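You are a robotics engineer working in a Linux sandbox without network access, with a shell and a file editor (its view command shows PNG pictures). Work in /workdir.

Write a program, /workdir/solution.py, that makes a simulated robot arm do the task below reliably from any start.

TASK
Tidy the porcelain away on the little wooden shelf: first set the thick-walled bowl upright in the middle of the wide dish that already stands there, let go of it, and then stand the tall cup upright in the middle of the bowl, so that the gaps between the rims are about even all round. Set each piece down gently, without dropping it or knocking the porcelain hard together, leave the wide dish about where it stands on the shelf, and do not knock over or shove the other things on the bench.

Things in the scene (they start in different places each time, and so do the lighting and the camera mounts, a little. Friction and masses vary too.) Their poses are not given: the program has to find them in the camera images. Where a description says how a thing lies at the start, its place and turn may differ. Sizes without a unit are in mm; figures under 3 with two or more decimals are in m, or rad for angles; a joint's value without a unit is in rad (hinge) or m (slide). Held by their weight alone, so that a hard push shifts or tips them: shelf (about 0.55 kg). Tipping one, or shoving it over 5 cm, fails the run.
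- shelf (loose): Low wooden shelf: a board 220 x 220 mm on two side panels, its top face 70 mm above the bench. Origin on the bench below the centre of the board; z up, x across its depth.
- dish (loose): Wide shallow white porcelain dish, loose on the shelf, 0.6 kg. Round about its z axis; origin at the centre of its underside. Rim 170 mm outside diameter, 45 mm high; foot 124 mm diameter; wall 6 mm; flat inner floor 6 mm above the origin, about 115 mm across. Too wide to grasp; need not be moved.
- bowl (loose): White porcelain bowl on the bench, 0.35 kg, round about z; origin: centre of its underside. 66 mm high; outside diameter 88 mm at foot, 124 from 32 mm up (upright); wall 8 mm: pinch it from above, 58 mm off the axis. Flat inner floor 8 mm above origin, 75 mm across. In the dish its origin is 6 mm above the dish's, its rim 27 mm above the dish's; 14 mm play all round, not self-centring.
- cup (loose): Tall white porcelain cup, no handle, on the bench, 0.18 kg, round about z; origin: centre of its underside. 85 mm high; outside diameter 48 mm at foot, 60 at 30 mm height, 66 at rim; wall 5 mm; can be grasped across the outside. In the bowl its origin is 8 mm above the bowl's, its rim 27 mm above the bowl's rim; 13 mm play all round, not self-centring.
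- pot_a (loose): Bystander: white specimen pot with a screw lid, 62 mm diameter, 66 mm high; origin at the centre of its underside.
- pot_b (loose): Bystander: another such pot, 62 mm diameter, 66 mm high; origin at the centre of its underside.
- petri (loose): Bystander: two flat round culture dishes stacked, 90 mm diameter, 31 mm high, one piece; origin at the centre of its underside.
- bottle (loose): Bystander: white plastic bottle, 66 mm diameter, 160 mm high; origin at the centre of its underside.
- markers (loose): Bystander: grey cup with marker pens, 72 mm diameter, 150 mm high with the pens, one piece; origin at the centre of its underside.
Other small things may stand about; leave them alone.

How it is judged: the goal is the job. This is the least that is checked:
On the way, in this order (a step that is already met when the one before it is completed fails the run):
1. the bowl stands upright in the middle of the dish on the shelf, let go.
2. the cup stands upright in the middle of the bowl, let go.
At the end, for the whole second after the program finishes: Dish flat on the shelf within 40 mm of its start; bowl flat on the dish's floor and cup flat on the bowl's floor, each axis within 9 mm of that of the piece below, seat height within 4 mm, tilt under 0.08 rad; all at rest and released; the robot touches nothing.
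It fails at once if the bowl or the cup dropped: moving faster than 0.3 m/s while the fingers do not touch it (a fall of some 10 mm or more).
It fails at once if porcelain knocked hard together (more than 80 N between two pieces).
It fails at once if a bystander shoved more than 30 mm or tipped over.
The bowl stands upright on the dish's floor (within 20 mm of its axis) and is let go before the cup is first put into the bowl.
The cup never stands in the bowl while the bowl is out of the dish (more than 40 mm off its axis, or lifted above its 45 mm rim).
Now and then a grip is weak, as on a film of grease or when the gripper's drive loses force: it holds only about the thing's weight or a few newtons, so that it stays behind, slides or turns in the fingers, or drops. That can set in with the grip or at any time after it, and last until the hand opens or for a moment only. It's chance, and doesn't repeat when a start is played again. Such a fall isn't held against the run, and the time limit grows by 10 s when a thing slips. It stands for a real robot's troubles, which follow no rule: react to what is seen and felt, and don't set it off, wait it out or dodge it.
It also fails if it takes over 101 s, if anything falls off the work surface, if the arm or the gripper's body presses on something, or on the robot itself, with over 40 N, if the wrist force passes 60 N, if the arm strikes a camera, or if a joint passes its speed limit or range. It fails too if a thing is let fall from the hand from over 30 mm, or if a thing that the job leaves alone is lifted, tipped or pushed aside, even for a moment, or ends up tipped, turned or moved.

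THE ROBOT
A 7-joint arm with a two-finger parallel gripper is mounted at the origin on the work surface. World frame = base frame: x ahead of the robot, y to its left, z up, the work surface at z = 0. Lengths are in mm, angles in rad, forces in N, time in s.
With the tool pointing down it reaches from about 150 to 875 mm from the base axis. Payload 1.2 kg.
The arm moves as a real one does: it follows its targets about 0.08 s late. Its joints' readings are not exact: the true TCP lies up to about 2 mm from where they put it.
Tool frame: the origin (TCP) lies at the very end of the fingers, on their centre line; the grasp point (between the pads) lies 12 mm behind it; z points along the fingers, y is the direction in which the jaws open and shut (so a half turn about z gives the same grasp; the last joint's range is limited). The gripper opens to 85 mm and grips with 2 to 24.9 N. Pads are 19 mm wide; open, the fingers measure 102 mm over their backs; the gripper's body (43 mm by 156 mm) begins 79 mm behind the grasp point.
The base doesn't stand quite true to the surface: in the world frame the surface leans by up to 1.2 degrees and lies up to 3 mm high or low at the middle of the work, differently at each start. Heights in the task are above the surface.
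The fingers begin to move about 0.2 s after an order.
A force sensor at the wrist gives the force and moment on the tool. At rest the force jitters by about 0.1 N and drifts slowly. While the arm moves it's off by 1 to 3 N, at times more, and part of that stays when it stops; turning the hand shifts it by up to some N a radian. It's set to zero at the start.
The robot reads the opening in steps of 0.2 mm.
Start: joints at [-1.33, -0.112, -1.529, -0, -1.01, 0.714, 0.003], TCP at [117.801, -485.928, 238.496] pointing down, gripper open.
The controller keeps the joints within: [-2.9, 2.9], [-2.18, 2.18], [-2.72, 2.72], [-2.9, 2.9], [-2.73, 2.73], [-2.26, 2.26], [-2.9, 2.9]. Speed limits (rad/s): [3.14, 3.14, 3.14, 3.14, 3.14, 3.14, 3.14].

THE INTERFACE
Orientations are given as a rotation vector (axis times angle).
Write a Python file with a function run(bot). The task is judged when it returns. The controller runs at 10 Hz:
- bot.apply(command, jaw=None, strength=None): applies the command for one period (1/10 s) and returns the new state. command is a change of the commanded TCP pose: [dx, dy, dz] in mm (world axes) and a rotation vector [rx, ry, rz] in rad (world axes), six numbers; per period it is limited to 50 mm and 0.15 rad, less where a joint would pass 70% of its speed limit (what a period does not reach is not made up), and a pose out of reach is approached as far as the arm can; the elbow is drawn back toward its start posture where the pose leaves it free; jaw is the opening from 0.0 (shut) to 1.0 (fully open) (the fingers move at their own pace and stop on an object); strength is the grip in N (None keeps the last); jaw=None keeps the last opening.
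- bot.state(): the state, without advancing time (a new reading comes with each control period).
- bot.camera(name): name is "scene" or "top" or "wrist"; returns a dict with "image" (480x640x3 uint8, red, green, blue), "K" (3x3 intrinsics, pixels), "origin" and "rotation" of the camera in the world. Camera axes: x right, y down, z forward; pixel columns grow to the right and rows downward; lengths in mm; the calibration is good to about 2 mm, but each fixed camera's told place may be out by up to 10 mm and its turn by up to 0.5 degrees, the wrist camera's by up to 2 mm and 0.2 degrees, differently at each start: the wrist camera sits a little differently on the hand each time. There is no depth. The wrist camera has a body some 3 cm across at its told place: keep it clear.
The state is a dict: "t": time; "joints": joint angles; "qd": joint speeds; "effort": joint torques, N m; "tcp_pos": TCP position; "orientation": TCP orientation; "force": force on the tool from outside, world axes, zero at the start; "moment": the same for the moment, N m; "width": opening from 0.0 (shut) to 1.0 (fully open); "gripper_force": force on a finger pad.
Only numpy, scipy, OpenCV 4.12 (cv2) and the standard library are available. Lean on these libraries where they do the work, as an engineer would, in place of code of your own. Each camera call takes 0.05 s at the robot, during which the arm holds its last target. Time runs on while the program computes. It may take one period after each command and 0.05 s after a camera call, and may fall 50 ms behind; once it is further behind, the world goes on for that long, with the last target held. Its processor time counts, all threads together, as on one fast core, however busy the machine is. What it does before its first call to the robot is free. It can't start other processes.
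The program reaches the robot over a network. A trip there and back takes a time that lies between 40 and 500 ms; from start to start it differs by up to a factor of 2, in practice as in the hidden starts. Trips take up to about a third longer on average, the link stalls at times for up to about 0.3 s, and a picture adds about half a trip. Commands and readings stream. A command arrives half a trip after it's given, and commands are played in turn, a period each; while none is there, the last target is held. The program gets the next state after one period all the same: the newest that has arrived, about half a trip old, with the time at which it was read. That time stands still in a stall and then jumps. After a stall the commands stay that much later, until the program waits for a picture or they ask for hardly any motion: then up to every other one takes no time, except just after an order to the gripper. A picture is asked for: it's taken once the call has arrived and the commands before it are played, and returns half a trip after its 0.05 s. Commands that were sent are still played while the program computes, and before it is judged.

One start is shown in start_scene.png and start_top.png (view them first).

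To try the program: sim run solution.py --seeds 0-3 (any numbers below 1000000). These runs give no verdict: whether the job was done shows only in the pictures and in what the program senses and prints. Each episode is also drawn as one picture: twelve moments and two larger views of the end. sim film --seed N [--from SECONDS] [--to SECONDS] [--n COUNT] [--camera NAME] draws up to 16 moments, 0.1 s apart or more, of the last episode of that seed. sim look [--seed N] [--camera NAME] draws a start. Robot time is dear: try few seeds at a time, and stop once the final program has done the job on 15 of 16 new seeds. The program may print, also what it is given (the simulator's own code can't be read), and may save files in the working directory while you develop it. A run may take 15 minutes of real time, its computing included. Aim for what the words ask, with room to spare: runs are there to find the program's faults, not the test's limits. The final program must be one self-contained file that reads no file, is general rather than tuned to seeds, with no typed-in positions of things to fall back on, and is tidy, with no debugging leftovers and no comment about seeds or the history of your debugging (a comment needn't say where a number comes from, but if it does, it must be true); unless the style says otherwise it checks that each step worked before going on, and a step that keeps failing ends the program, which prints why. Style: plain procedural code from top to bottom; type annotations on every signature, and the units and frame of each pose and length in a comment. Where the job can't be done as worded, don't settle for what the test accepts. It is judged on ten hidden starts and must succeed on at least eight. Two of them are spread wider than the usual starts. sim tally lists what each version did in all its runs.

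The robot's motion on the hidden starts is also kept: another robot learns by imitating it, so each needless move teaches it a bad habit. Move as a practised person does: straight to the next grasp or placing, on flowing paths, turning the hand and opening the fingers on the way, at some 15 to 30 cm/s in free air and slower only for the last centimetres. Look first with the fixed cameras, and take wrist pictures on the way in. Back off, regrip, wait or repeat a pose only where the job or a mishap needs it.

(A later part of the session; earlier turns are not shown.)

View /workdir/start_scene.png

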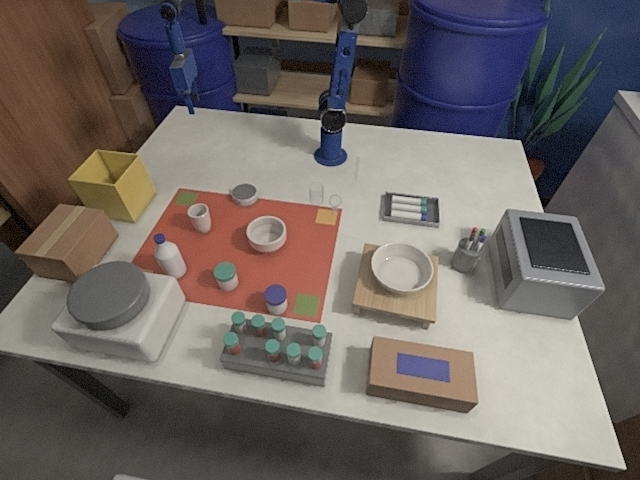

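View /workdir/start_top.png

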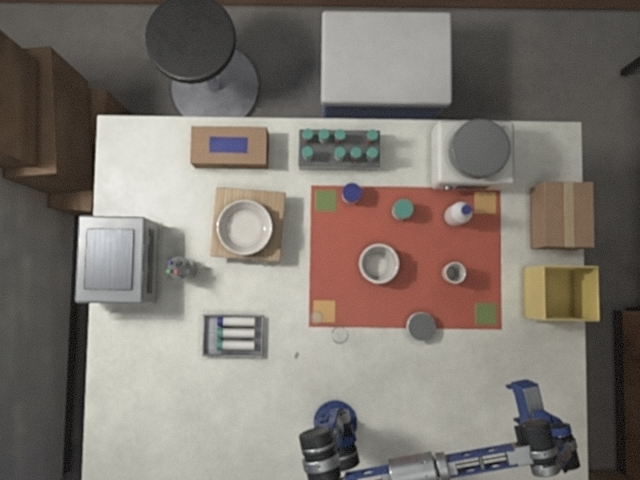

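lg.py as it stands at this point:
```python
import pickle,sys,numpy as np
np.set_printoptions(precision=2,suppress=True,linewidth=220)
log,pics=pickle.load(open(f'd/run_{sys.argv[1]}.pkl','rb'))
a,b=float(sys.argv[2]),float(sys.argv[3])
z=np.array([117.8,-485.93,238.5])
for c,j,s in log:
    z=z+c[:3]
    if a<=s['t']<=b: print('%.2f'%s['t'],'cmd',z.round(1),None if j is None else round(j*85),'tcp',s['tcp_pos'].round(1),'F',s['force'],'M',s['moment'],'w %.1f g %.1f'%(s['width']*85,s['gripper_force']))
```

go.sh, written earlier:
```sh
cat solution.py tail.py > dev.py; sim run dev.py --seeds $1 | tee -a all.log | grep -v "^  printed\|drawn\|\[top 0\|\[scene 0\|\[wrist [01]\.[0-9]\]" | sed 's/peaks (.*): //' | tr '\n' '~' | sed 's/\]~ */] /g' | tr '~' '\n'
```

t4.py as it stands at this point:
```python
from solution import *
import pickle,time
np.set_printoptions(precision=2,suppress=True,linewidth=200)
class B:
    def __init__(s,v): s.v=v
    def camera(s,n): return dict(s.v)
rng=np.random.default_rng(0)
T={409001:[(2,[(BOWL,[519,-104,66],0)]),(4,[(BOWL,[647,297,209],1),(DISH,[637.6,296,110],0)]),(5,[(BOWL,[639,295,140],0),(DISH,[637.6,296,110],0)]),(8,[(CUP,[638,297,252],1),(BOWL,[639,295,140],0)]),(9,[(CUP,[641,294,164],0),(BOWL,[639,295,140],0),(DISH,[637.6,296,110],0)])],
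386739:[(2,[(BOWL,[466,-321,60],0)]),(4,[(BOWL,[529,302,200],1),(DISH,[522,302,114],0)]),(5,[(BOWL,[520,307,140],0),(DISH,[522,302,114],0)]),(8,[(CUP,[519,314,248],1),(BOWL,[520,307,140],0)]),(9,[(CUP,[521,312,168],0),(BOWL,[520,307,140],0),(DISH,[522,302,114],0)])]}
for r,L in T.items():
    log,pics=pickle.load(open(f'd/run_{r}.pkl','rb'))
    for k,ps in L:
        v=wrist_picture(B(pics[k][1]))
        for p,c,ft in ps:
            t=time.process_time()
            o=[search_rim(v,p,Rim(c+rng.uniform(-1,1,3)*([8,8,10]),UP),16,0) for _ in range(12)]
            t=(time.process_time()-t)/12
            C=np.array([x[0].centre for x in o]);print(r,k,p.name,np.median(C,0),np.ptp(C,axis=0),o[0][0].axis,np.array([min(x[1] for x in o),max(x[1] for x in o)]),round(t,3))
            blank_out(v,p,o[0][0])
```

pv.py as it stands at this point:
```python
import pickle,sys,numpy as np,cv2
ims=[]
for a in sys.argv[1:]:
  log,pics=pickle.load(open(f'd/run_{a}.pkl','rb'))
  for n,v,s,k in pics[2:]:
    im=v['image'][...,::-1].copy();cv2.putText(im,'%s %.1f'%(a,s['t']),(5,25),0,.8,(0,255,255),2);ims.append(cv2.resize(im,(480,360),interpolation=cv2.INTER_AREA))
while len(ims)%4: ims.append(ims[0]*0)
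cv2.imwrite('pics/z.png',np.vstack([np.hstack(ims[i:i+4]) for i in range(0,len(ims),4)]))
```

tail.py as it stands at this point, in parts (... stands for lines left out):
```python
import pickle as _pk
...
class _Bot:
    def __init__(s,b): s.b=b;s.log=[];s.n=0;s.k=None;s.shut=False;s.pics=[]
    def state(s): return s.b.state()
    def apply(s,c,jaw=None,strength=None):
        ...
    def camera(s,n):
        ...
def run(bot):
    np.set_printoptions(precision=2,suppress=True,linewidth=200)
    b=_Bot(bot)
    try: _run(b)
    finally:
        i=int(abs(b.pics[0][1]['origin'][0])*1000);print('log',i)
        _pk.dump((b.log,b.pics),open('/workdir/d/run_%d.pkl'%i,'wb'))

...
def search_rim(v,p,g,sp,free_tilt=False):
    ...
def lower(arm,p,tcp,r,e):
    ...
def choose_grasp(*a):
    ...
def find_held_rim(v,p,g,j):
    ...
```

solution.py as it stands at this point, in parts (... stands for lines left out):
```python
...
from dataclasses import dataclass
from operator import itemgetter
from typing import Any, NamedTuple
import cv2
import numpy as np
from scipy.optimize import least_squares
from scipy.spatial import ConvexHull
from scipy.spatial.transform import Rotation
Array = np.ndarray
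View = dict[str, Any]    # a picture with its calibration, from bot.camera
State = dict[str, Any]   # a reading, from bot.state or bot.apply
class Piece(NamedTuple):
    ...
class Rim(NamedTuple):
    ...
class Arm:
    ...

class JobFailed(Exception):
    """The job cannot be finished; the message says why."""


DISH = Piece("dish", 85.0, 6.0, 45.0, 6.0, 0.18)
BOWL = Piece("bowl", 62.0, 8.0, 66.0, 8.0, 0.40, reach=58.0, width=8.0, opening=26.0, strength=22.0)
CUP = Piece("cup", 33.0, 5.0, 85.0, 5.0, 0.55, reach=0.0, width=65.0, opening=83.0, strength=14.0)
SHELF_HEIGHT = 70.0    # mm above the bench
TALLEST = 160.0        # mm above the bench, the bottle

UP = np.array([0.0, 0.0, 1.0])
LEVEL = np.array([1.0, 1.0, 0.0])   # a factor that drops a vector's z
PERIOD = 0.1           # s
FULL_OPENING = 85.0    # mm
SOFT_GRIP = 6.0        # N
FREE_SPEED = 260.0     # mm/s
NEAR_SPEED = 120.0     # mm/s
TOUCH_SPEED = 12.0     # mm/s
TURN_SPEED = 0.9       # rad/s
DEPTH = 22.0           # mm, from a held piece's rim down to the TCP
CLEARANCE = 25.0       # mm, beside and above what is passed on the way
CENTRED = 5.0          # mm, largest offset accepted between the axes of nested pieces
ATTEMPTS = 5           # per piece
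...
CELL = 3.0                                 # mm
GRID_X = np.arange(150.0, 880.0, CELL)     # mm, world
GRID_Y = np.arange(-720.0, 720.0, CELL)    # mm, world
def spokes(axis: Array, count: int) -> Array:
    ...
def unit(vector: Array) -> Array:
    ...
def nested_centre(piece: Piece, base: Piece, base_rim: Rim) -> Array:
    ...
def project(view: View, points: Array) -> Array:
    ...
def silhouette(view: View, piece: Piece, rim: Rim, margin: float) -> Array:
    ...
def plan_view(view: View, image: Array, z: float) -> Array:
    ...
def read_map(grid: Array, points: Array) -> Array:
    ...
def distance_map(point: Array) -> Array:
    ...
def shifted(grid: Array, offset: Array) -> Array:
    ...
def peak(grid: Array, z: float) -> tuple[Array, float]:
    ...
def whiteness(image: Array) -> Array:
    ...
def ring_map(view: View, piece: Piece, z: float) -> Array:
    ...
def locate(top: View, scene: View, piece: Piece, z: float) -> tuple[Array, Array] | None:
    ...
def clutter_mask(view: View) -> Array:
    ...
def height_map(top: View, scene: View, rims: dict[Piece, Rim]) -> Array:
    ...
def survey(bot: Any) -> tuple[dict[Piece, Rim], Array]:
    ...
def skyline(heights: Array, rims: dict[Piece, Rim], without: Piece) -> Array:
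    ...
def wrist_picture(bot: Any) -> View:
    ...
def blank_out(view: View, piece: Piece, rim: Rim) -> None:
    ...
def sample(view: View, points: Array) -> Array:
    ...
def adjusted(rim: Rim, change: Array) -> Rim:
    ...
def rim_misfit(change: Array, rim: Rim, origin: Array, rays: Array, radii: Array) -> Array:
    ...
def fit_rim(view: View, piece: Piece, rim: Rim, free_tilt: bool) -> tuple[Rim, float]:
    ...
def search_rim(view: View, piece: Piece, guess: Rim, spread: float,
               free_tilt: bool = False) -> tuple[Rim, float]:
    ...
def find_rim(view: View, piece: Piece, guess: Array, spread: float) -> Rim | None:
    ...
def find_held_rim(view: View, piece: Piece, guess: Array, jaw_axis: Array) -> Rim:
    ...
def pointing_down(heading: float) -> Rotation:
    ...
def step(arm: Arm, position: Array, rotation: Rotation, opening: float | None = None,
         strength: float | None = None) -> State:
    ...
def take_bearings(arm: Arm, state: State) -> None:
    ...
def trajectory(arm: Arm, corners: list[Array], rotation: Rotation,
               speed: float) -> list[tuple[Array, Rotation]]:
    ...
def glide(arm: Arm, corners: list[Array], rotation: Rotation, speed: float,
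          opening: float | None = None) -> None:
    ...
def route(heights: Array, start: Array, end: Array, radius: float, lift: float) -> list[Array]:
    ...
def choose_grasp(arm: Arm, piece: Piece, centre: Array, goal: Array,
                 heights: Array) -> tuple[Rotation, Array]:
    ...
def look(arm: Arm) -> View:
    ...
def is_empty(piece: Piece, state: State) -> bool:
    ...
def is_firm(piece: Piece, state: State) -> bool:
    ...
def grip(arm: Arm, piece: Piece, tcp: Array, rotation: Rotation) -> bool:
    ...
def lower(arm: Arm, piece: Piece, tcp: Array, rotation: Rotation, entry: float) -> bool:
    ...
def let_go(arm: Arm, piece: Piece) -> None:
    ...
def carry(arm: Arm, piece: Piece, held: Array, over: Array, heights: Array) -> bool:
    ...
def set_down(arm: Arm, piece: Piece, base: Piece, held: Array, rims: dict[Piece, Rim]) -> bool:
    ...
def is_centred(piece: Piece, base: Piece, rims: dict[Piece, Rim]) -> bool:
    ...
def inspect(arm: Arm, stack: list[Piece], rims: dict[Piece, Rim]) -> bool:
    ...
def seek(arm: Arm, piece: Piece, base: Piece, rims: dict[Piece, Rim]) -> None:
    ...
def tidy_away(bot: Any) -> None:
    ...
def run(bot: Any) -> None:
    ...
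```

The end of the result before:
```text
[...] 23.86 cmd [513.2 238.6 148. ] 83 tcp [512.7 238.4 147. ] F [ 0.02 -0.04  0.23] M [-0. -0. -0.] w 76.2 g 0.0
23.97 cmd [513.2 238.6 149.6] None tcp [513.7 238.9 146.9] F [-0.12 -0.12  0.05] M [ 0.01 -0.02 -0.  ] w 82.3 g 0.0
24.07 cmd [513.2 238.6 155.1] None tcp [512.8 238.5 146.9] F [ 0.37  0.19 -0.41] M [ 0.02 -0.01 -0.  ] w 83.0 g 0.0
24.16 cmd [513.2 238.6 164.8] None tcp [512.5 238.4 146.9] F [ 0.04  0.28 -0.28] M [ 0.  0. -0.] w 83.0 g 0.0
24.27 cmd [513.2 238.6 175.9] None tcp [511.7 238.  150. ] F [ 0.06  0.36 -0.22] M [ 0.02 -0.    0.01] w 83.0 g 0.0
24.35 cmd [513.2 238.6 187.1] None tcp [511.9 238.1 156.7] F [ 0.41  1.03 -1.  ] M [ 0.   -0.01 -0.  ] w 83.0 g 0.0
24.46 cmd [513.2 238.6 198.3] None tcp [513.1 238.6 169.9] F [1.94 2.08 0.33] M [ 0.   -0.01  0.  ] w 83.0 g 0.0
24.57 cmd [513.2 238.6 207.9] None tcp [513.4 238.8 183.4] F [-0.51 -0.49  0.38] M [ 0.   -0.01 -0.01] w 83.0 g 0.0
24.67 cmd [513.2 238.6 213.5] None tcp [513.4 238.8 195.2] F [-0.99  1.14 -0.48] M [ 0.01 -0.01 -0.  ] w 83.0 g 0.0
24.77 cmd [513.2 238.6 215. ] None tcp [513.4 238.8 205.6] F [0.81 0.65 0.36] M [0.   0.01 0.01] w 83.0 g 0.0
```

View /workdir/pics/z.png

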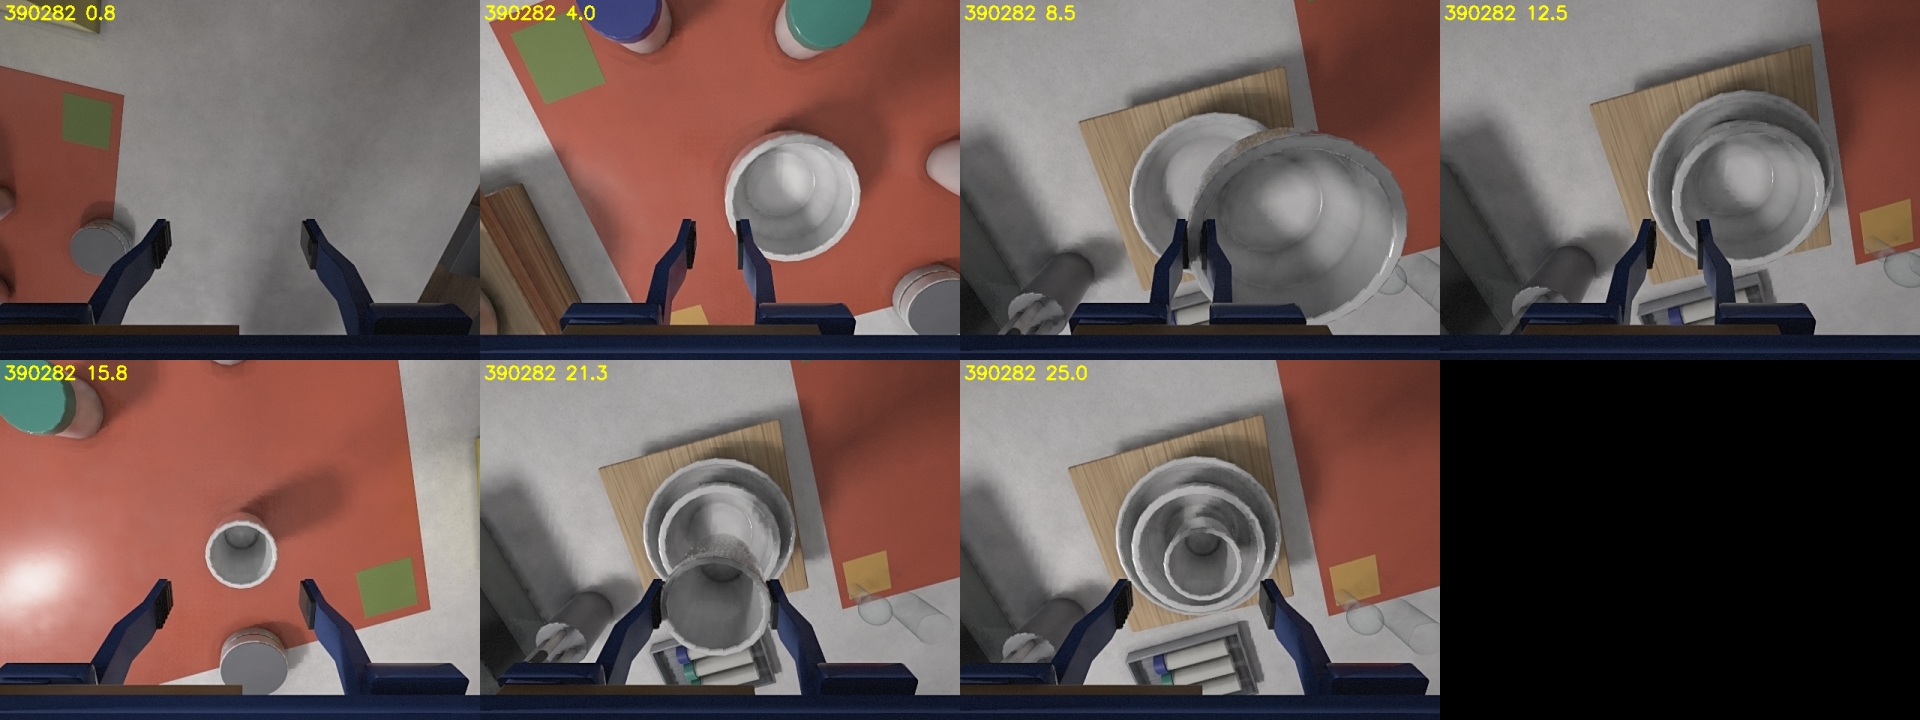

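```bash
cd /workdir; sed -i 's/^    try: _run(b)/    try: _run(b);b.camera("top");b.camera("scene")/' tail.py; (sh go.sh 6-6; sh go.sh 20-23) > o.txt; grep -v "^ *$" o.txt | grep -o "seed.*\|{.*}\|heading.*\|touch.*\|The .*\|No firm.*\|Giving.*\|log.*"; python3 - <<'E'
import pickle,cv2,numpy as np,re
rows=[]
for r in re.findall(r'log (\d+)',open('o.txt').read()):
    log,p=pickle.load(open(f'd/run_{r}.pkl','rb'))
    a=[p[0][1]['image'],p[-2][1]['image'],p[1][1]['image'],p[-1][1]['image']]
    d=lambda x,y:cv2.convertScaleAbs(cv2.absdiff(cv2.GaussianBlur(x,(0,0),1),cv2.GaussianBlur(y,(0,0),1)),alpha=4)
    rows.append(np.hstack([a[0][110:360,150:620],d(a[0],a[1])[110:360,150:620],a[3][140:390,60:530],d(a[2],a[3])[140:390,60:530]]))
cv2.imwrite('pics/z.png',np.vstack(rows)[...,::-1])
E
```

View /workdir/pics/z.png

```text
seed 6: ran (29.03 s, 0.92 s of it while the program computed)
{'wrist_N': 10.17, 'joint_speed': 0.67}
heading -1.0 -58.0
touch True [ 0.3  0.8 -1.9] Fz 3.9 w 7.9 g 22.1
heading -0.5 -0.0
touch True [0.6 0.2 0.8] Fz 9.5 w 63.9 g 13.8
The bowl stands 0.9 mm off the dish's axis.
The cup stands 0.7 mm off the bowl's axis.
log 442096
seed 20: ran (26.29 s, 0.87 s of it while the program computed)
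{'wrist_N': 8.94, 'joint_speed': 0.32}
heading -1.2 -58.0
touch True [1.4 1.4 1.6] Fz 4.3 w 7.9 g 21.9
heading -0.4 -0.0
touch True [-0.1  0.3 -0. ] Fz 6.7 w 64.2 g 13.6
The bowl stands 2.1 mm off the dish's axis.
The cup stands 0.9 mm off the bowl's axis.
log 390803
seed 21: ran (27.16 s, 0.73 s of it while the program computed)
{'wrist_N': 10.99, 'joint_speed': 0.39}
heading -0.3 -58.0
touch True [3.4 2.2 3. ] Fz 7.6 w 7.9 g 22.1
heading 0.8 -0.0
touch True [ 1.5 -0.3 -0.8] Fz 7.9 w 64.4 g 13.6
The bowl stands 2.7 mm off the dish's axis.
The cup stands 2.1 mm off the bowl's axis.
log 445005
seed 22: ran (29.24 s, 0.68 s of it while the program computed)
{'wrist_N': 12.3, 'joint_speed': 0.19}
heading -0.1 -58.0
touch True [0.3 0.3 2.6] Fz 8.8 w 7.9 g 22.0
heading 0.0 -0.0
touch True [0.9 0.2 0.8] Fz 8.5 w 65.5 g 13.8
The bowl stands 1.3 mm off the dish's axis.
The cup stands 0.5 mm off the bowl's axis.
log 397079
seed 23: ran (27.21 s, 0.72 s of it while the program computed)
{'wrist_N': 13.07, 'joint_speed': 0.19}
heading -0.1 -58.0
touch True [0.3 0.6 0.5] Fz 7.1 w 9.0 g 22.6
heading -0.1 -0.0
touch True [ 0.1  0.4 -0.3] Fz 8.7 w 64.2 g 13.8
The bowl stands 1.0 mm off the dish's axis.
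The cup stands 1.2 mm off the bowl's axis.
log 389510
```

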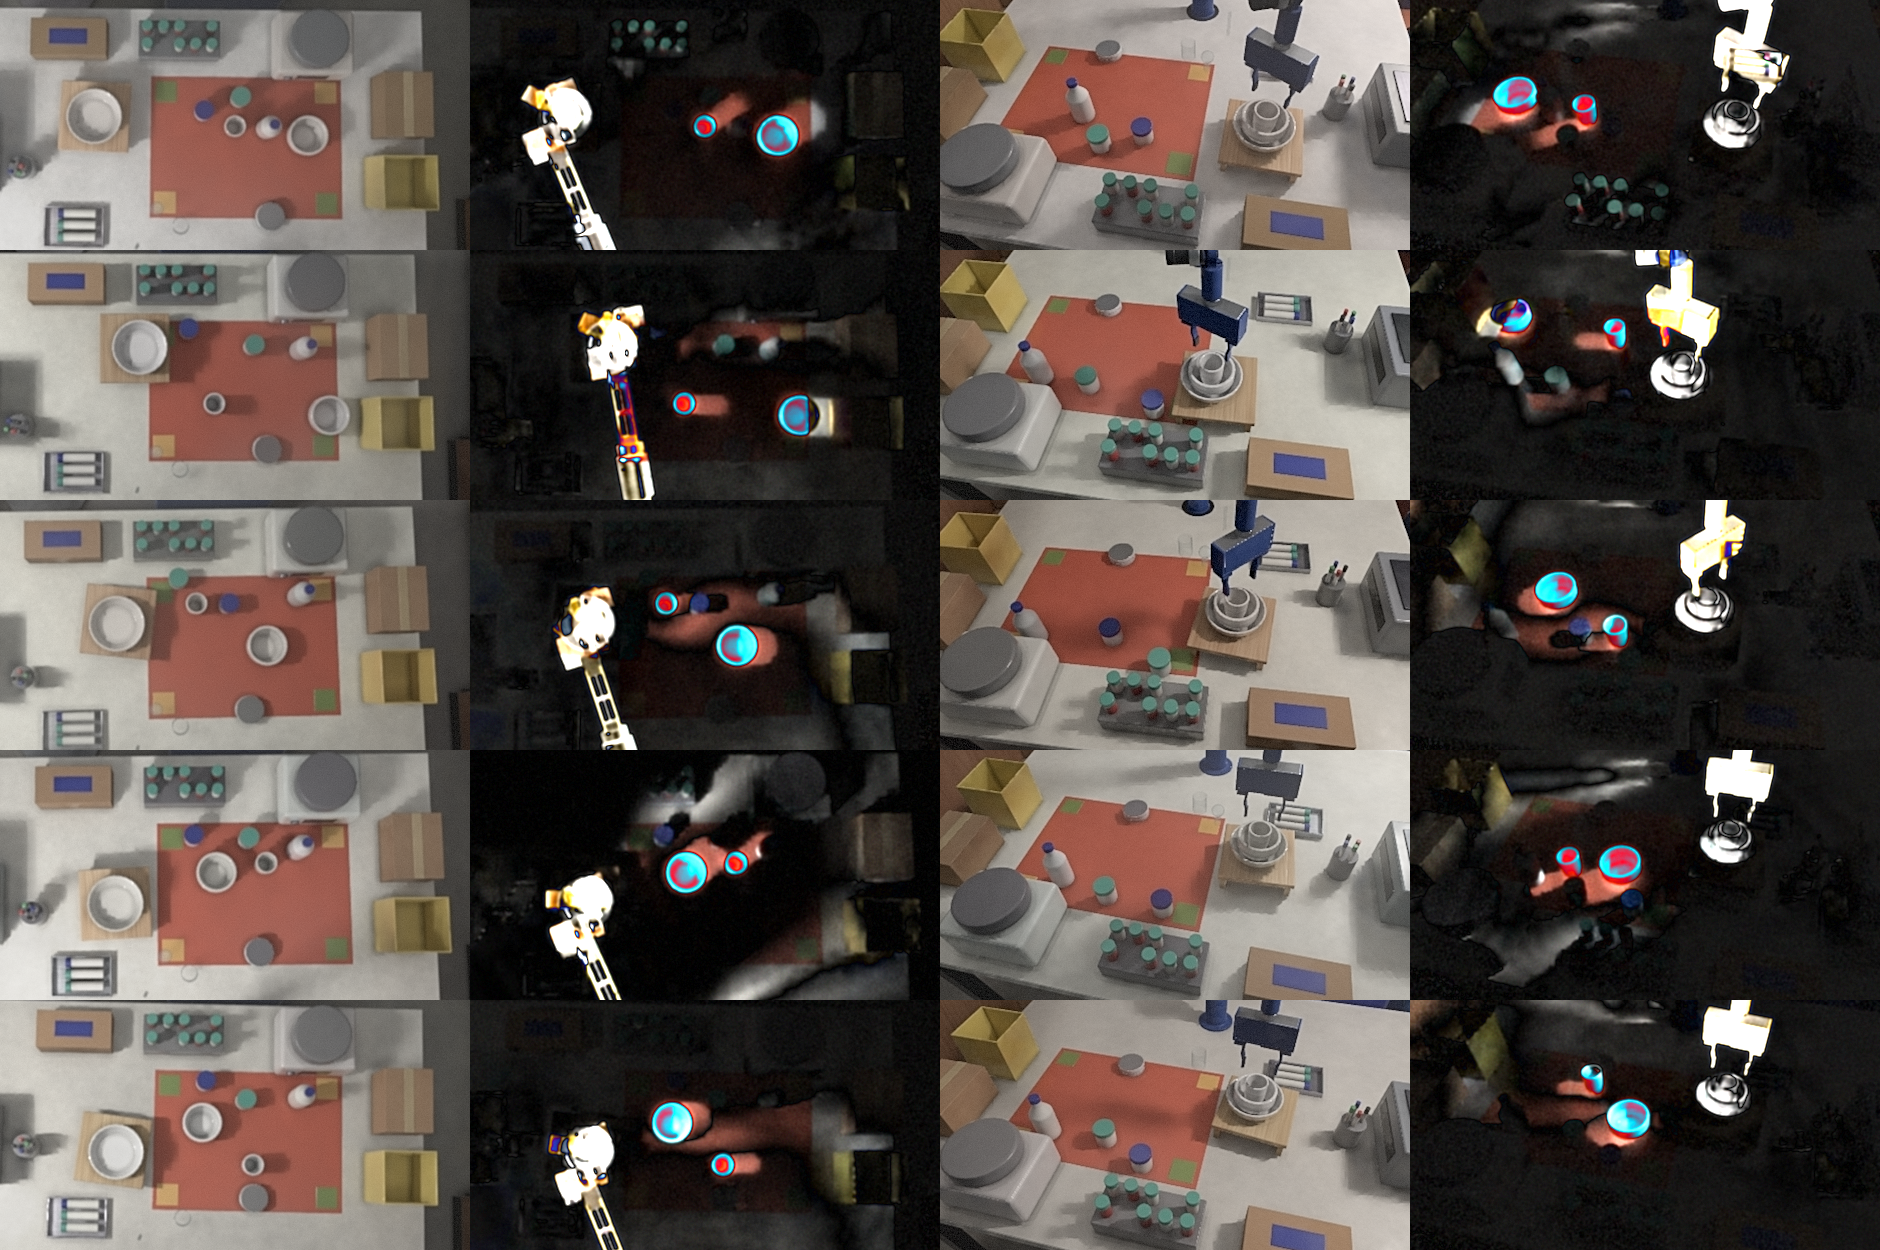

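```bash
cd /workdir; python3 - <<'E'
import pickle,glob,numpy as np
np.set_printoptions(precision=3,suppress=True,linewidth=200)
log,pics=pickle.load(open(f'd/run_442096.pkl','rb'))
for i in range(1,len(log)):
    c,j,s=log[i];p=log[i-1][2]
    if abs(s['width']-p['width'])>.001 and s['gripper_force']>1 or abs(s['qd']).max()>.8:
        print('  %.2f'%s['t'],c[:3].round(1),j,'q7 %.3f'%s['joints'][6],'qd',s['qd'],'w %.1f g %.1f'%(s['width']*85,s['gripper_force']),s['moment'])
E
python3 lg.py 445005 8.5 12.5 | cut -c1-100; python3 lg.py 442096 5 7.5
```

```text
  5.54 [0. 0. 0.] 0.0 q7 0.455 qd [ 0.004  0.001 -0.003  0.012  0.014 -0.003 -0.012] w 8.8 g 5.8 [-0.014  0.219 -0.025]
  5.66 [0. 0. 0.] 0.0 q7 0.455 qd [ 0.     0.002  0.002  0.001 -0.001 -0.002  0.018] w 8.1 g 9.9 [-0.061  0.142 -0.046]
  6.25 [ 0.   0.  19.6] None q7 0.448 qd [-0.007 -0.001  0.044  0.009 -0.062  0.075  0.103] w 7.9 g 21.8 [-0.011  0.009  0.025]
  19.41 [0. 0. 0.] 0.0 q7 0.217 qd [-0.002  0.     0.001  0.003 -0.002 -0.001 -0.002] w 65.5 g 6.0 [-0.038  0.022  0.014]
  19.61 [0. 0. 0.] 0.0 q7 0.217 qd [-0.001  0.001  0.001 -0.    -0.001 -0.002  0.001] w 65.3 g 10.0 [0.008 0.007 0.015]
  22.01 [ 1.3 25.  -0.6] None q7 0.597 qd [ 0.408  0.086  0.071 -0.002  0.042  0.025  0.821] w 63.9 g 14.1 [ 0.022 -0.003  0.001]
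8.50 cmd [614.4 181.3 196.8] None tcp [600.7  94.2 212.2] F [-0.46 -1.34 -2.54] M [ 0.18 -0.04  0.01
8.60 cmd [616.3 193.6 195. ] None tcp [605.6 119.  208.6] F [ 0.88 -0.85 -3.4 ] M [ 0.19 -0.05  0.02
8.70 cmd [617.2 199.2 194.1] None tcp [609.2 143.5 204.9] F [ 1.41  0.29 -5.  ] M [ 0.17 -0.04 -0.01
8.79 cmd [617.4 200.6 193.9] None tcp [612.3 165.3 201.8] F [-0.35  0.01 -4.74] M [ 0.19 -0.07  0.01
9.43 cmd [617.5 201.9 193.1] None tcp [617.7 199.7 194.1] F [ 0.31  0.35 -2.9 ] M [ 0.15 -0.03  0.02
9.53 cmd [617.5 206.8 190.2] None tcp [617.9 199.1 194. ] F [ 0.54  0.34 -2.82] M [ 0.16 -0.04  0.  
9.63 cmd [617.6 215.2 185.1] None tcp [618.2 198.4 194. ] F [ 0.25  0.31 -2.85] M [ 0.17 -0.04  0.  
9.72 cmd [617.8 224.7 179.1] None tcp [618.7 197.8 193.4] F [ 0.08  0.94 -2.88] M [ 0.19 -0.05  0.02
9.84 cmd [617.9 232.4 172.1] None tcp [618.6 202.6 190.6] F [ 0.62  0.12 -2.88] M [ 0.19 -0.02  0.05
9.93 cmd [618.  236.5 163. ] None tcp [618.7 211.4 186.3] F [ 1.85 -1.27 -4.51] M [ 0.13 -0.04  0.01
10.04 cmd [618.  237.6 152.3] None tcp [618.4 222.9 179.8] F [ 0.97  0.62 -4.1 ] M [ 0.16 -0.06  0.0
10.14 cmd [618.  237.6 140.9] None tcp [618.5 233.5 174.2] F [ 0.06 -1.28 -2.37] M [ 0.13 -0.03  0. 
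10.23 cmd [618.  237.6 131. ] None tcp [618.7 242.  167.7] F [ 0.2   1.69 -1.93] M [ 0.42 -0.04  0.0
10.31 cmd [618.  237.6 125.4] None tcp [618.2 241.6 159.4] F [ 0.28  0.21 -2.67] M [ 0.13 -0.03  0.0
10.44 cmd [618.  237.6 123.8] None tcp [617.7 240.3 142.8] F [ 0.53  0.4  -3.08] M [ 0.17 -0.05 -0. 
10.53 cmd [618.  237.6 122.6] None tcp [617.4 239.3 133. ] F [ 0.64 -0.29 -3.7 ] M [ 0.17 -0.06  0.0
10.57 cmd [618.  237.6 121.4] None tcp [617.3 238.8 129.5] F [ 0.63  0.97 -4.14] M [ 0.17 -0.05  0.0
10.74 cmd [618.  237.6 120.2] None tcp [618.  237.3 123.7] F [-0.01  0.47 -2.53] M [ 0.14 -0.04  0.0
10.83 cmd [618.  237.6 119. ] None tcp [618.8 236.7 123.2] F [-0.19  0.24 -2.65] M [ 0.17 -0.08 -0. 
10.93 cmd [618.  237.6 117.8] None tcp [619.1 236.  122.7] F [-0.15  0.88 -0.82] M [ 0.08 -0.01 -0.0
11.04 cmd [618.  237.6 116.6] None tcp [618.9 236.2 122.2] F [0.05 0.8  0.61] M [-0.07 -0.02  0.01] 
11.12 cmd [618.  237.6 115.4] None tcp [618.3 236.8 121.4] F [0.39 0.03 1.22] M [-0.25  0.05 -0.01] 
11.24 cmd [618.  237.6 114.2] None tcp [618.4 237.1 120.9] F [-0.76 -0.04  5.97] M [-0.36  0.24  0.0
11.34 cmd [618.  237.6 120.8] None tcp [619.1 237.1 120.8] F [-0.74  0.16  7.62] M [-0.36  0.31  0.0
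11.43 cmd [618.  237.6 120.8] 26 tcp [619.3 237.1 120.8] F [-1.5  -0.15  9.61] M [-0.4   0.41 -0.  ]
11.52 cmd [618.  237.6 120.8] 26 tcp [619.5 237.1 120.8] F [-1.58  0.01 10.72] M [-0.41  0.47 -0.03]
11.62 cmd [618.  237.6 120.8] 26 tcp [619.5 237.1 120.8] F [0.08 0.38 6.3 ] M [-0.29  0.15 -0.02] w 
11.73 cmd [618.  237.6 120.8] 26 tcp [619.4 237.1 120.8] F [0.8  0.63 5.64] M [-0.25  0.03 -0.  ] w 
11.83 cmd [618.  237.6 120.8] 26 tcp [619.  237.1 119.8] F [ 0.87  0.22 -0.33] M [ 0.01 -0.03  0.  ]
11.93 cmd [618.  237.6 120.8] 26 tcp [618.  236.6 119.6] F [ 0.12  0.16 -0.17] M [ 0.02 -0.02 -0.01]
12.04 cmd [618.  237.6 122.3] None tcp [617.5 236.5 119.5] F [-0.08  0.67  0.39] M [ 0.02  0.01 -0. 
12.13 cmd [618.  237.6 127.9] None tcp [617.5 236.6 119.6] F [0.36 0.19 0.16] M [ 0.01 -0.04  0.02] 
12.23 cmd [618.  237.6 137.5] None tcp [617.3 236.7 119.5] F [0.24 0.55 0.26] M [ 0.01 -0.03  0.01] 
12.34 cmd [618.  237.6 148.7] None tcp [616.6 236.8 119.9] F [ 0.02  0.4  -0.58] M [ 0.01 -0.02  0.0
12.44 cmd [618.  237.6 159.9] None tcp [616.7 237.  123.8] F [ 0.41 -0.13 -0.3 ] M [ 0.03 -0.02  0.0
5.06 cmd [ 616.7 -376.9   44.9] 0 tcp [ 616.6 -376.2   47.2] F [-0.08  0.28  0.39] M [0.02 0.   0.01] w 26.1 g 0.0
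5.15 cmd [ 616.7 -376.9   44.9] 0 tcp [ 616.4 -376.7   44.9] F [-0.26  0.19 -0.51] M [0.   0.01 0.01] w 26.1 g 0.0
5.26 cmd [ 616.7 -376.9   44.9] 0 tcp [ 616.8 -376.9   44.8] F [-0.38  0.05 -0.14] M [ 0.01  0.02 -0.02] w 26.1 g 0.0
5.34 cmd [ 616.7 -376.9   44.9] 0 tcp [ 616.8 -376.9   44.8] F [-0.41  0.2  -0.37] M [0.02 0.02 0.01] w 25.0 g 0.0
5.46 cmd [ 616.7 -376.9   44.9] 0 tcp [ 616.9 -377.    44.8] F [-0.47  0.13  0.3 ] M [0.03 0.01 0.01] w 12.9 g 0.0
5.54 cmd [ 616.7 -376.9   44.9] 0 tcp [ 616.4 -376.7   44.8] F [-1.28 -0.01  1.75] M [-0.01  0.22 -0.03] w 8.8 g 5.8
5.66 cmd [ 616.7 -376.9   44.9] 0 tcp [ 616.6 -376.7   44.8] F [-0.51  0.39  1.04] M [-0.06  0.14 -0.05] w 8.1 g 9.9
5.76 cmd [ 616.7 -376.9   44.9] 0 tcp [ 616.5 -376.7   44.8] F [-1.11  0.73  1.48] M [-0.06  0.16 -0.05] w 8.1 g 13.8
5.86 cmd [ 616.7 -376.9   44.9] 0 tcp [ 616.5 -376.6   44.8] F [-0.87  0.68  1.56] M [-0.08  0.21 -0.08] w 8.1 g 17.8
5.96 cmd [ 616.7 -376.9   46.3] None tcp [ 616.4 -376.6   44.8] F [-0.75  0.74  2.02] M [-0.1   0.23 -0.07] w 8.1 g 21.8
6.05 cmd [ 616.7 -376.9   52.1] None tcp [ 616.4 -376.6   44.8] F [-0.83  0.78  2.18] M [-0.1   0.23 -0.06] w 8.1 g 21.8
6.14 cmd [ 616.7 -376.9   64.8] None tcp [ 616.4 -376.6   44.8] F [-0.54  0.77  2.18] M [-0.1   0.19 -0.05] w 8.1 g 21.8
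6.25 cmd [ 616.7 -376.9   84.4] None tcp [ 615.2 -376.2   45.8] F [-0.37  0.44 -0.33] M [-0.01  0.01  0.03] w 7.9 g 21.8
6.36 cmd [ 616.7 -376.8  108.5] None tcp [ 614.  -375.1   52.8] F [-0.36  1.39 -4.35] M [ 0.16 -0.17 -0.01] w 7.9 g 22.0
6.46 cmd [ 616.7 -376.1  133.8] None tcp [ 613.7 -375.2   72.3] F [-0.82  0.3  -4.71] M [ 0.13 -0.11  0.01] w 7.9 g 22.0
6.56 cmd [ 616.7 -373.9  159. ] None tcp [ 616.3 -376.7   99. ] F [-1.36 -0.88 -3.36] M [ 0.14 -0.12 -0.01] w 7.9 g 22.0
6.66 cmd [ 616.7 -369.2  183.3] None tcp [ 617.7 -377.6  126.9] F [-1.8  -0.09 -2.96] M [ 0.1  -0.12  0.01] w 7.9 g 22.0
6.76 cmd [ 616.7 -360.3  204.7] None tcp [ 617.1 -376.2  152.7] F [ 0.52  0.21 -4.09] M [ 0.09 -0.09 -0.  ] w 7.9 g 22.0
6.86 cmd [ 616.7 -345.8  220.6] None tcp [ 617.  -372.5  177.3] F [ 0.53 -0.7  -2.01] M [ 0.1  -0.11  0.02] w 7.9 g 22.0
6.95 cmd [ 616.8 -326.1  229.8] None tcp [ 616.7 -365.6  198. ] F [-0.35  0.37 -0.96] M [ 0.06 -0.09 -0.01] w 7.9 g 22.0
7.06 cmd [ 616.8 -302.6  233.5] None tcp [ 616.6 -351.2  217.3] F [-1.19  0.45 -0.73] M [ 0.07 -0.09  0.01] w 7.9 g 22.0
7.14 cmd [ 616.8 -277.4  234.2] None tcp [ 617.6 -336.   228.7] F [ 0.32  0.15 -1.87] M [ 0.09 -0.1   0.  ] w 7.9 g 22.0
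7.25 cmd [ 616.8 -252.   234.2] None tcp [ 618.7 -311.5  236.5] F [-0.7  -0.3  -3.93] M [ 0.1  -0.13  0.01] w 7.9 g 22.0
7.36 cmd [ 616.9 -226.6  234.2] None tcp [ 617.8 -283.4  236.8] F [-0.77  0.41 -0.84] M [ 0.1  -0.11 -0.01] w 7.9 g 22.0
7.46 cmd [ 616.9 -201.1  234.2] None tcp [ 618.2 -257.7  236.7] F [-0.63 -0.87 -3.31] M [ 0.11 -0.15  0.01] w 7.9 g 22.0
```

```bash
cd /workdir; sed -i 's/strength=14.0/strength=12.0/' solution.py; awk 'length>102{print FILENAME": "FNR": "length}' solution.py; grep -n "DBG\|lambda\|seed" solution.py; sim run solution.py --seeds 5000-5007 | tee f1.txt | sed 's/peaks (.*): //' | grep -v "printed"
```

```text
solution.py: 607: 103
solution.py: 635: 105
seed 5000: ran (27.15 s, 0.61 s of it while the program computed)
  {'wrist_N': 12.4, 'joint_speed': 0.19}
    The bowl stands 0.9 mm off the dish's axis.
    The cup stands 0.7 mm off the bowl's axis.
seed 5001: ran (33.58 s, 0.92 s of it while the program computed)
  {'wrist_N': 12.68, 'joint_speed': 0.19}
    The bowl slipped.
    The bowl stands 1.7 mm off the dish's axis.
    The cup stands 0.2 mm off the bowl's axis.
seed 5002: ran (27.25 s, 0.76 s of it while the program computed)
  {'wrist_N': 12.46, 'joint_speed': 0.23}
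    The bowl stands 1.7 mm off the dish's axis.
    The cup stands 0.9 mm off the bowl's axis.
seed 5003: ran (28.3 s, 0.61 s of it while the program computed)
  {'wrist_N': 9.68, 'joint_speed': 0.18}
    The bowl stands 2.0 mm off the dish's axis.
    The cup stands 2.3 mm off the bowl's axis.
seed 5004: ran (24.81 s, 0.6 s of it while the program computed)
  {'wrist_N': 9.93, 'joint_speed': 0.18}
    The bowl stands 0.4 mm off the dish's axis.
    The cup stands 0.5 mm off the bowl's axis.
seed 5005: ran (28.1 s, 0.61 s of it while the program computed)
  {'wrist_N': 8.57, 'joint_speed': 0.18}
    The bowl stands 0.3 mm off the dish's axis.
    The cup stands 0.5 mm off the bowl's axis.
seed 5006: ran (27.0 s, 0.61 s of it while the program computed)
  {'wrist_N': 9.18, 'joint_speed': 0.3}
    The bowl stands 1.4 mm off the dish's axis.
    The cup stands 0.6 mm off the bowl's axis.
seed 5007: ran (25.84 s, 0.61 s of it while the program computed)
  {'wrist_N': 9.31, 'joint_speed': 0.21}
    The bowl stands 0.2 mm off the dish's axis.
    The cup stands 0.2 mm off the bowl's axis.
seed 5000 drawn, picture: /workdir/pics/film_72_5000.png
seed 5001 drawn, picture: /workdir/pics/film_72_5001.png
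seed 5002 drawn, picture: /workdir/pics/film_72_5002.png
seed 5003 drawn, picture: /workdir/pics/film_72_5003.png
seed 5004 drawn, picture: /workdir/pics/film_72_5004.png
seed 5005 drawn, picture: /workdir/pics/film_72_5005.png
seed 5006 drawn, picture: /workdir/pics/film_72_5006.png
seed 5007 drawn, picture: /workdir/pics/film_72_5007.png
8 run
```

```bash
cd /workdir; sim run solution.py --seeds 5008-5015 | tee f2.txt | sed 's/peaks (.*): //' | grep -v "printed\|drawn"; sim film --seed 5001 --from 5 --to 14 --n 16
```

View /workdir/pics/film_72_5001.png

```text
seed 5008: ran (27.84 s, 0.6 s of it while the program computed)
  {'wrist_N': 10.48, 'joint_speed': 0.2}
    The bowl stands 0.9 mm off the dish's axis.
    The cup stands 0.8 mm off the bowl's axis.
seed 5009: ran (27.7 s, 0.6 s of it while the program computed)
  {'wrist_N': 12.14, 'joint_speed': 0.29}
    The bowl stands 1.5 mm off the dish's axis.
    The cup stands 0.8 mm off the bowl's axis.
seed 5010: ran (24.78 s, 0.6 s of it while the program computed)
  {'wrist_N': 10.57, 'joint_speed': 0.27}
    The bowl stands 0.6 mm off the dish's axis.
    The cup stands 0.8 mm off the bowl's axis.
seed 5011: ran (24.67 s, 0.57 s of it while the program computed)
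  {'wrist_N': 9.62, 'joint_speed': 0.18}
    The bowl stands 0.6 mm off the dish's axis.
    The cup stands 0.1 mm off the bowl's axis.
seed 5012: ran (31.07 s, 0.61 s of it while the program computed)
  {'wrist_N': 13.88, 'joint_speed': 0.2}
    The bowl stands 0.5 mm off the dish's axis.
    The cup stands 0.5 mm off the bowl's axis.
seed 5013: ran (27.77 s, 0.59 s of it while the program computed)
  {'wrist_N': 14.03, 'joint_speed': 0.27}
    The bowl stands 1.0 mm off the dish's axis.
    The cup stands 1.4 mm off the bowl's axis.
seed 5014: ran (25.43 s, 0.59 s of it while the program computed)
  {'wrist_N': 9.39, 'joint_speed': 0.2}
    The bowl stands 0.6 mm off the dish's axis.
    The cup stands 1.0 mm off the bowl's axis.
seed 5015: ran (24.37 s, 0.75 s of it while the program computed)
  {'wrist_N': 9.42, 'joint_speed': 0.19}
    The bowl stands 0.5 mm off the dish's axis.
    The cup stands 0.6 mm off the bowl's axis.
8 run
picture: /workdir/pics/part_1_5001.png
```

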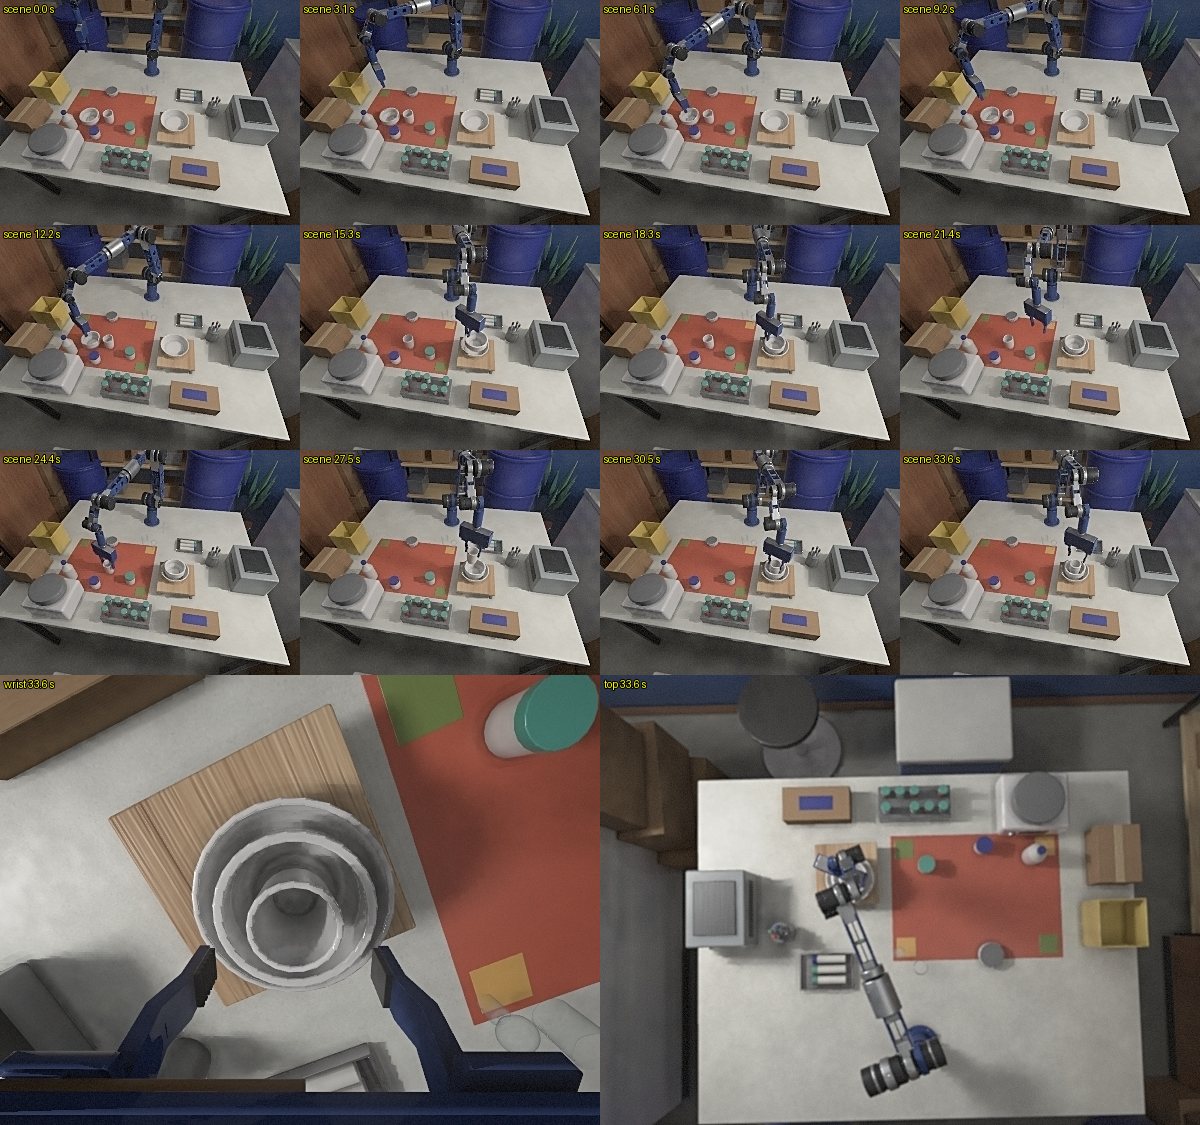

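```bash
cd /workdir; sim film --seed 5001 --from 5.2 --to 8.2 --n 16 --camera wrist; python3 - <<'E'
import cv2,glob,numpy as np
fs=sorted(glob.glob('pics/film_*_50[01][0-9].png'),key=lambda f:f[-8:]);print(len(fs))
ims=[]
for f in fs:
    a=cv2.imread(f);ims.append(np.hstack([cv2.resize(a[740:1060,140:460],(230,230),interpolation=cv2.INTER_AREA),cv2.resize(a[750:1020,740:1160],(250,230),interpolation=cv2.INTER_AREA)]))
cv2.imwrite('pics/z.png',np.vstack([np.hstack(ims[i:i+4]) for i in range(0,16,4)]))
E
ls -t pics/part* | head -1; sim tally solution.py
```

View /workdir/pics/z.png

View /workdir/pics/part_2_5001.png

```text
picture: /workdir/pics/part_2_5001.png
16
pics/part_2_5001.png
version 1, cap.py: 1 runs, on seeds 0; peak wrist force 0 N, highest fall 0 mm, largest shift of a thing to be left alone 0 mm
version 2, cap.py: 23 runs, on seeds 1-23; peak wrist force 0 N, highest fall 0 mm, largest shift of a thing to be left alone 0 mm
version 3, e1.py: 2 runs, on seeds 1-2; peak wrist force 1 N, highest fall 0 mm, largest shift of a thing to be left alone 0 mm
version 4, dev.py: 2 runs, on seeds 1-2; peak wrist force 30 N, highest fall 0 mm, largest shift of a thing to be left alone 2 mm
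version 5, dev.py: 12 runs, on seeds 2-13; peak wrist force 15 N, highest fall 0 mm, largest shift of a thing to be left alone 0 mm
version 6, dev.py: 4 runs, on seeds 2-5; peak wrist force 16 N, highest fall 68 mm, largest shift of a thing to be left alone 0 mm
version 7, dev.py: 4 runs, on seeds 2-5; peak wrist force 15 N, highest fall 74 mm, largest shift of a thing to be left alone 2 mm
version 8, dev.py: 8 runs, on seeds 100-107; peak wrist force 14 N, highest fall 0 mm, largest shift of a thing to be left alone 0 mm
version 9, dev.py: 3 runs, on seeds 100-102; peak wrist force 12 N, highest fall 0 mm, largest shift of a thing to be left alone 0 mm
version 10, dev.py: 5 runs, on seeds 6,20-23; peak wrist force 13 N, highest fall 0 mm, largest shift of a thing to be left alone 0 mm
version 11, solution.py as it stands: 16 runs, on seeds 5000-5015; peak wrist force 14 N, highest fall 0 mm, largest shift of a thing to be left alone 0 mm
```

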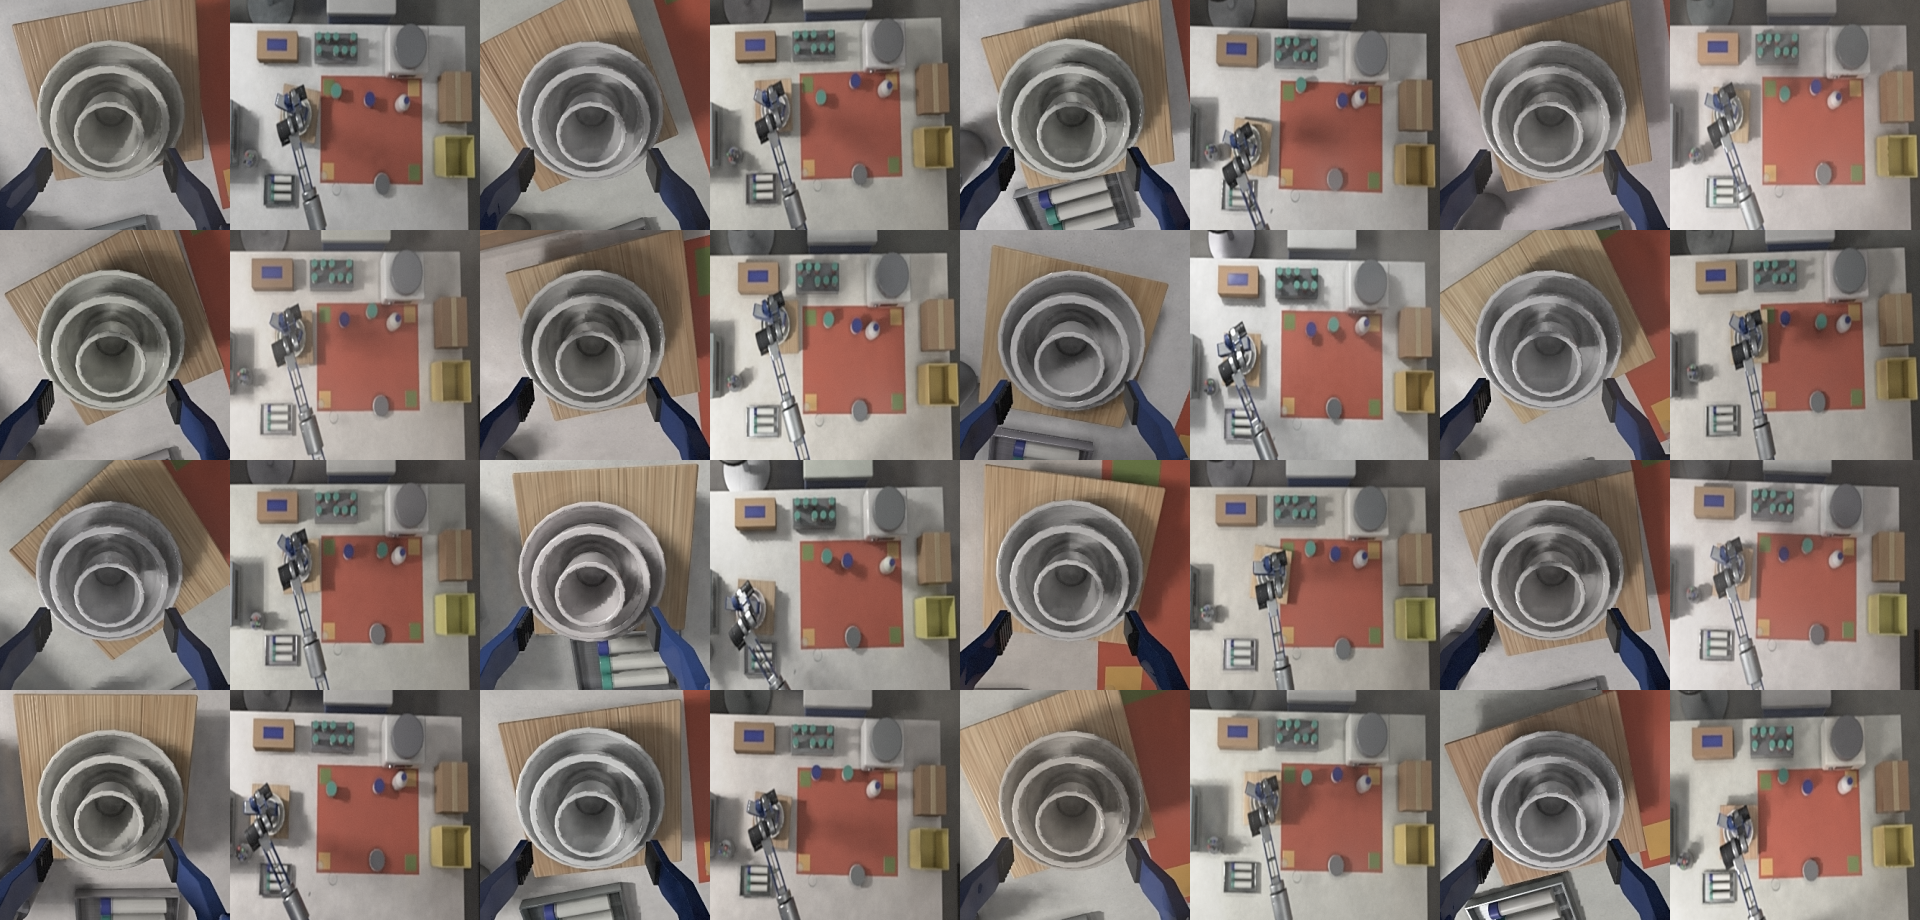

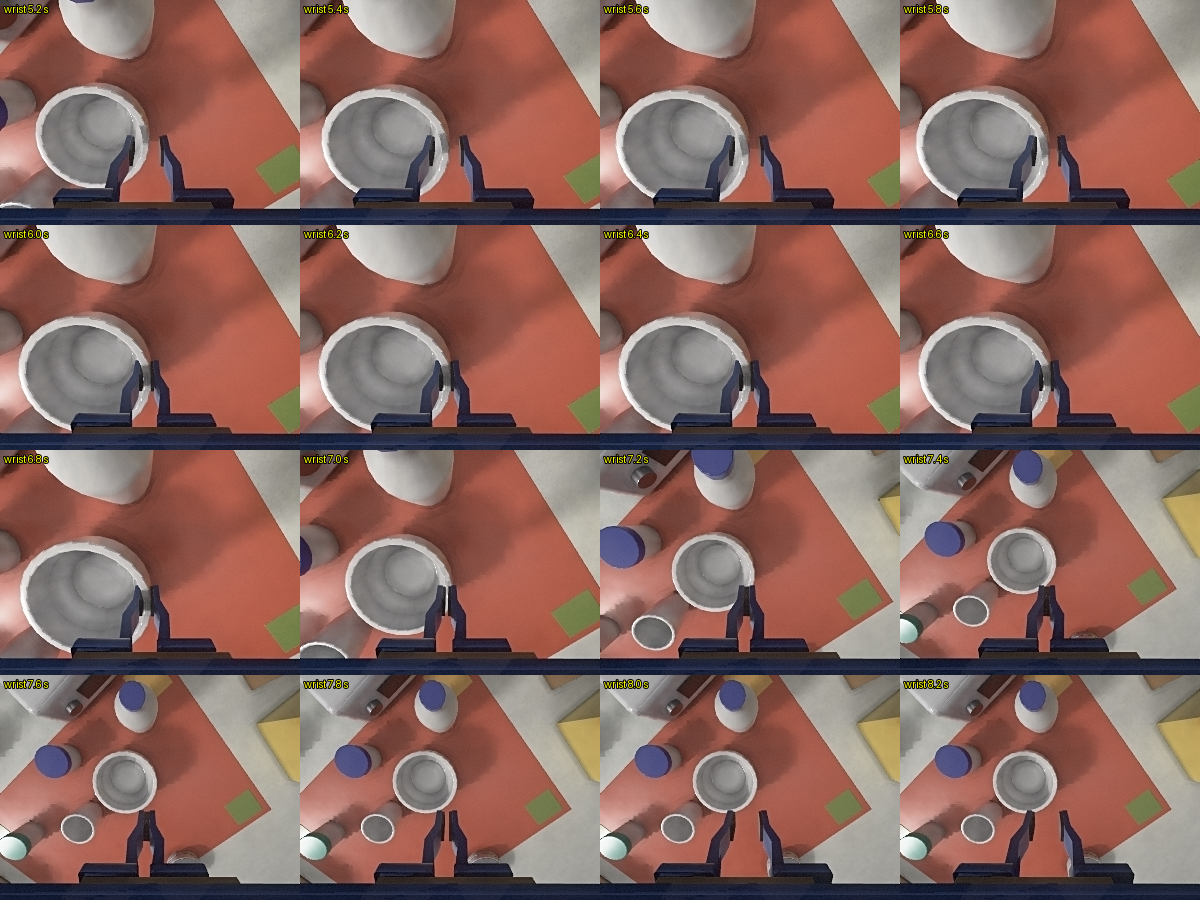

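```bash
cd /workdir; rm -rf d __pycache__ cap.py dev.py e1.py faults.py tail.py t[1-6].py lg.py pv.py z.py vis.py mont.py go.sh all.log o.txt f1.txt f2.txt; ls; sim tally | tail -1
```

```text
pics
solution.py
start_scene.png
start_top.png
version 11, solution.py as it stands: 16 runs, on seeds 5000-5015; peak wrist force 14 N, highest fall 0 mm, largest shift of a thing to be left alone 0 mm
```

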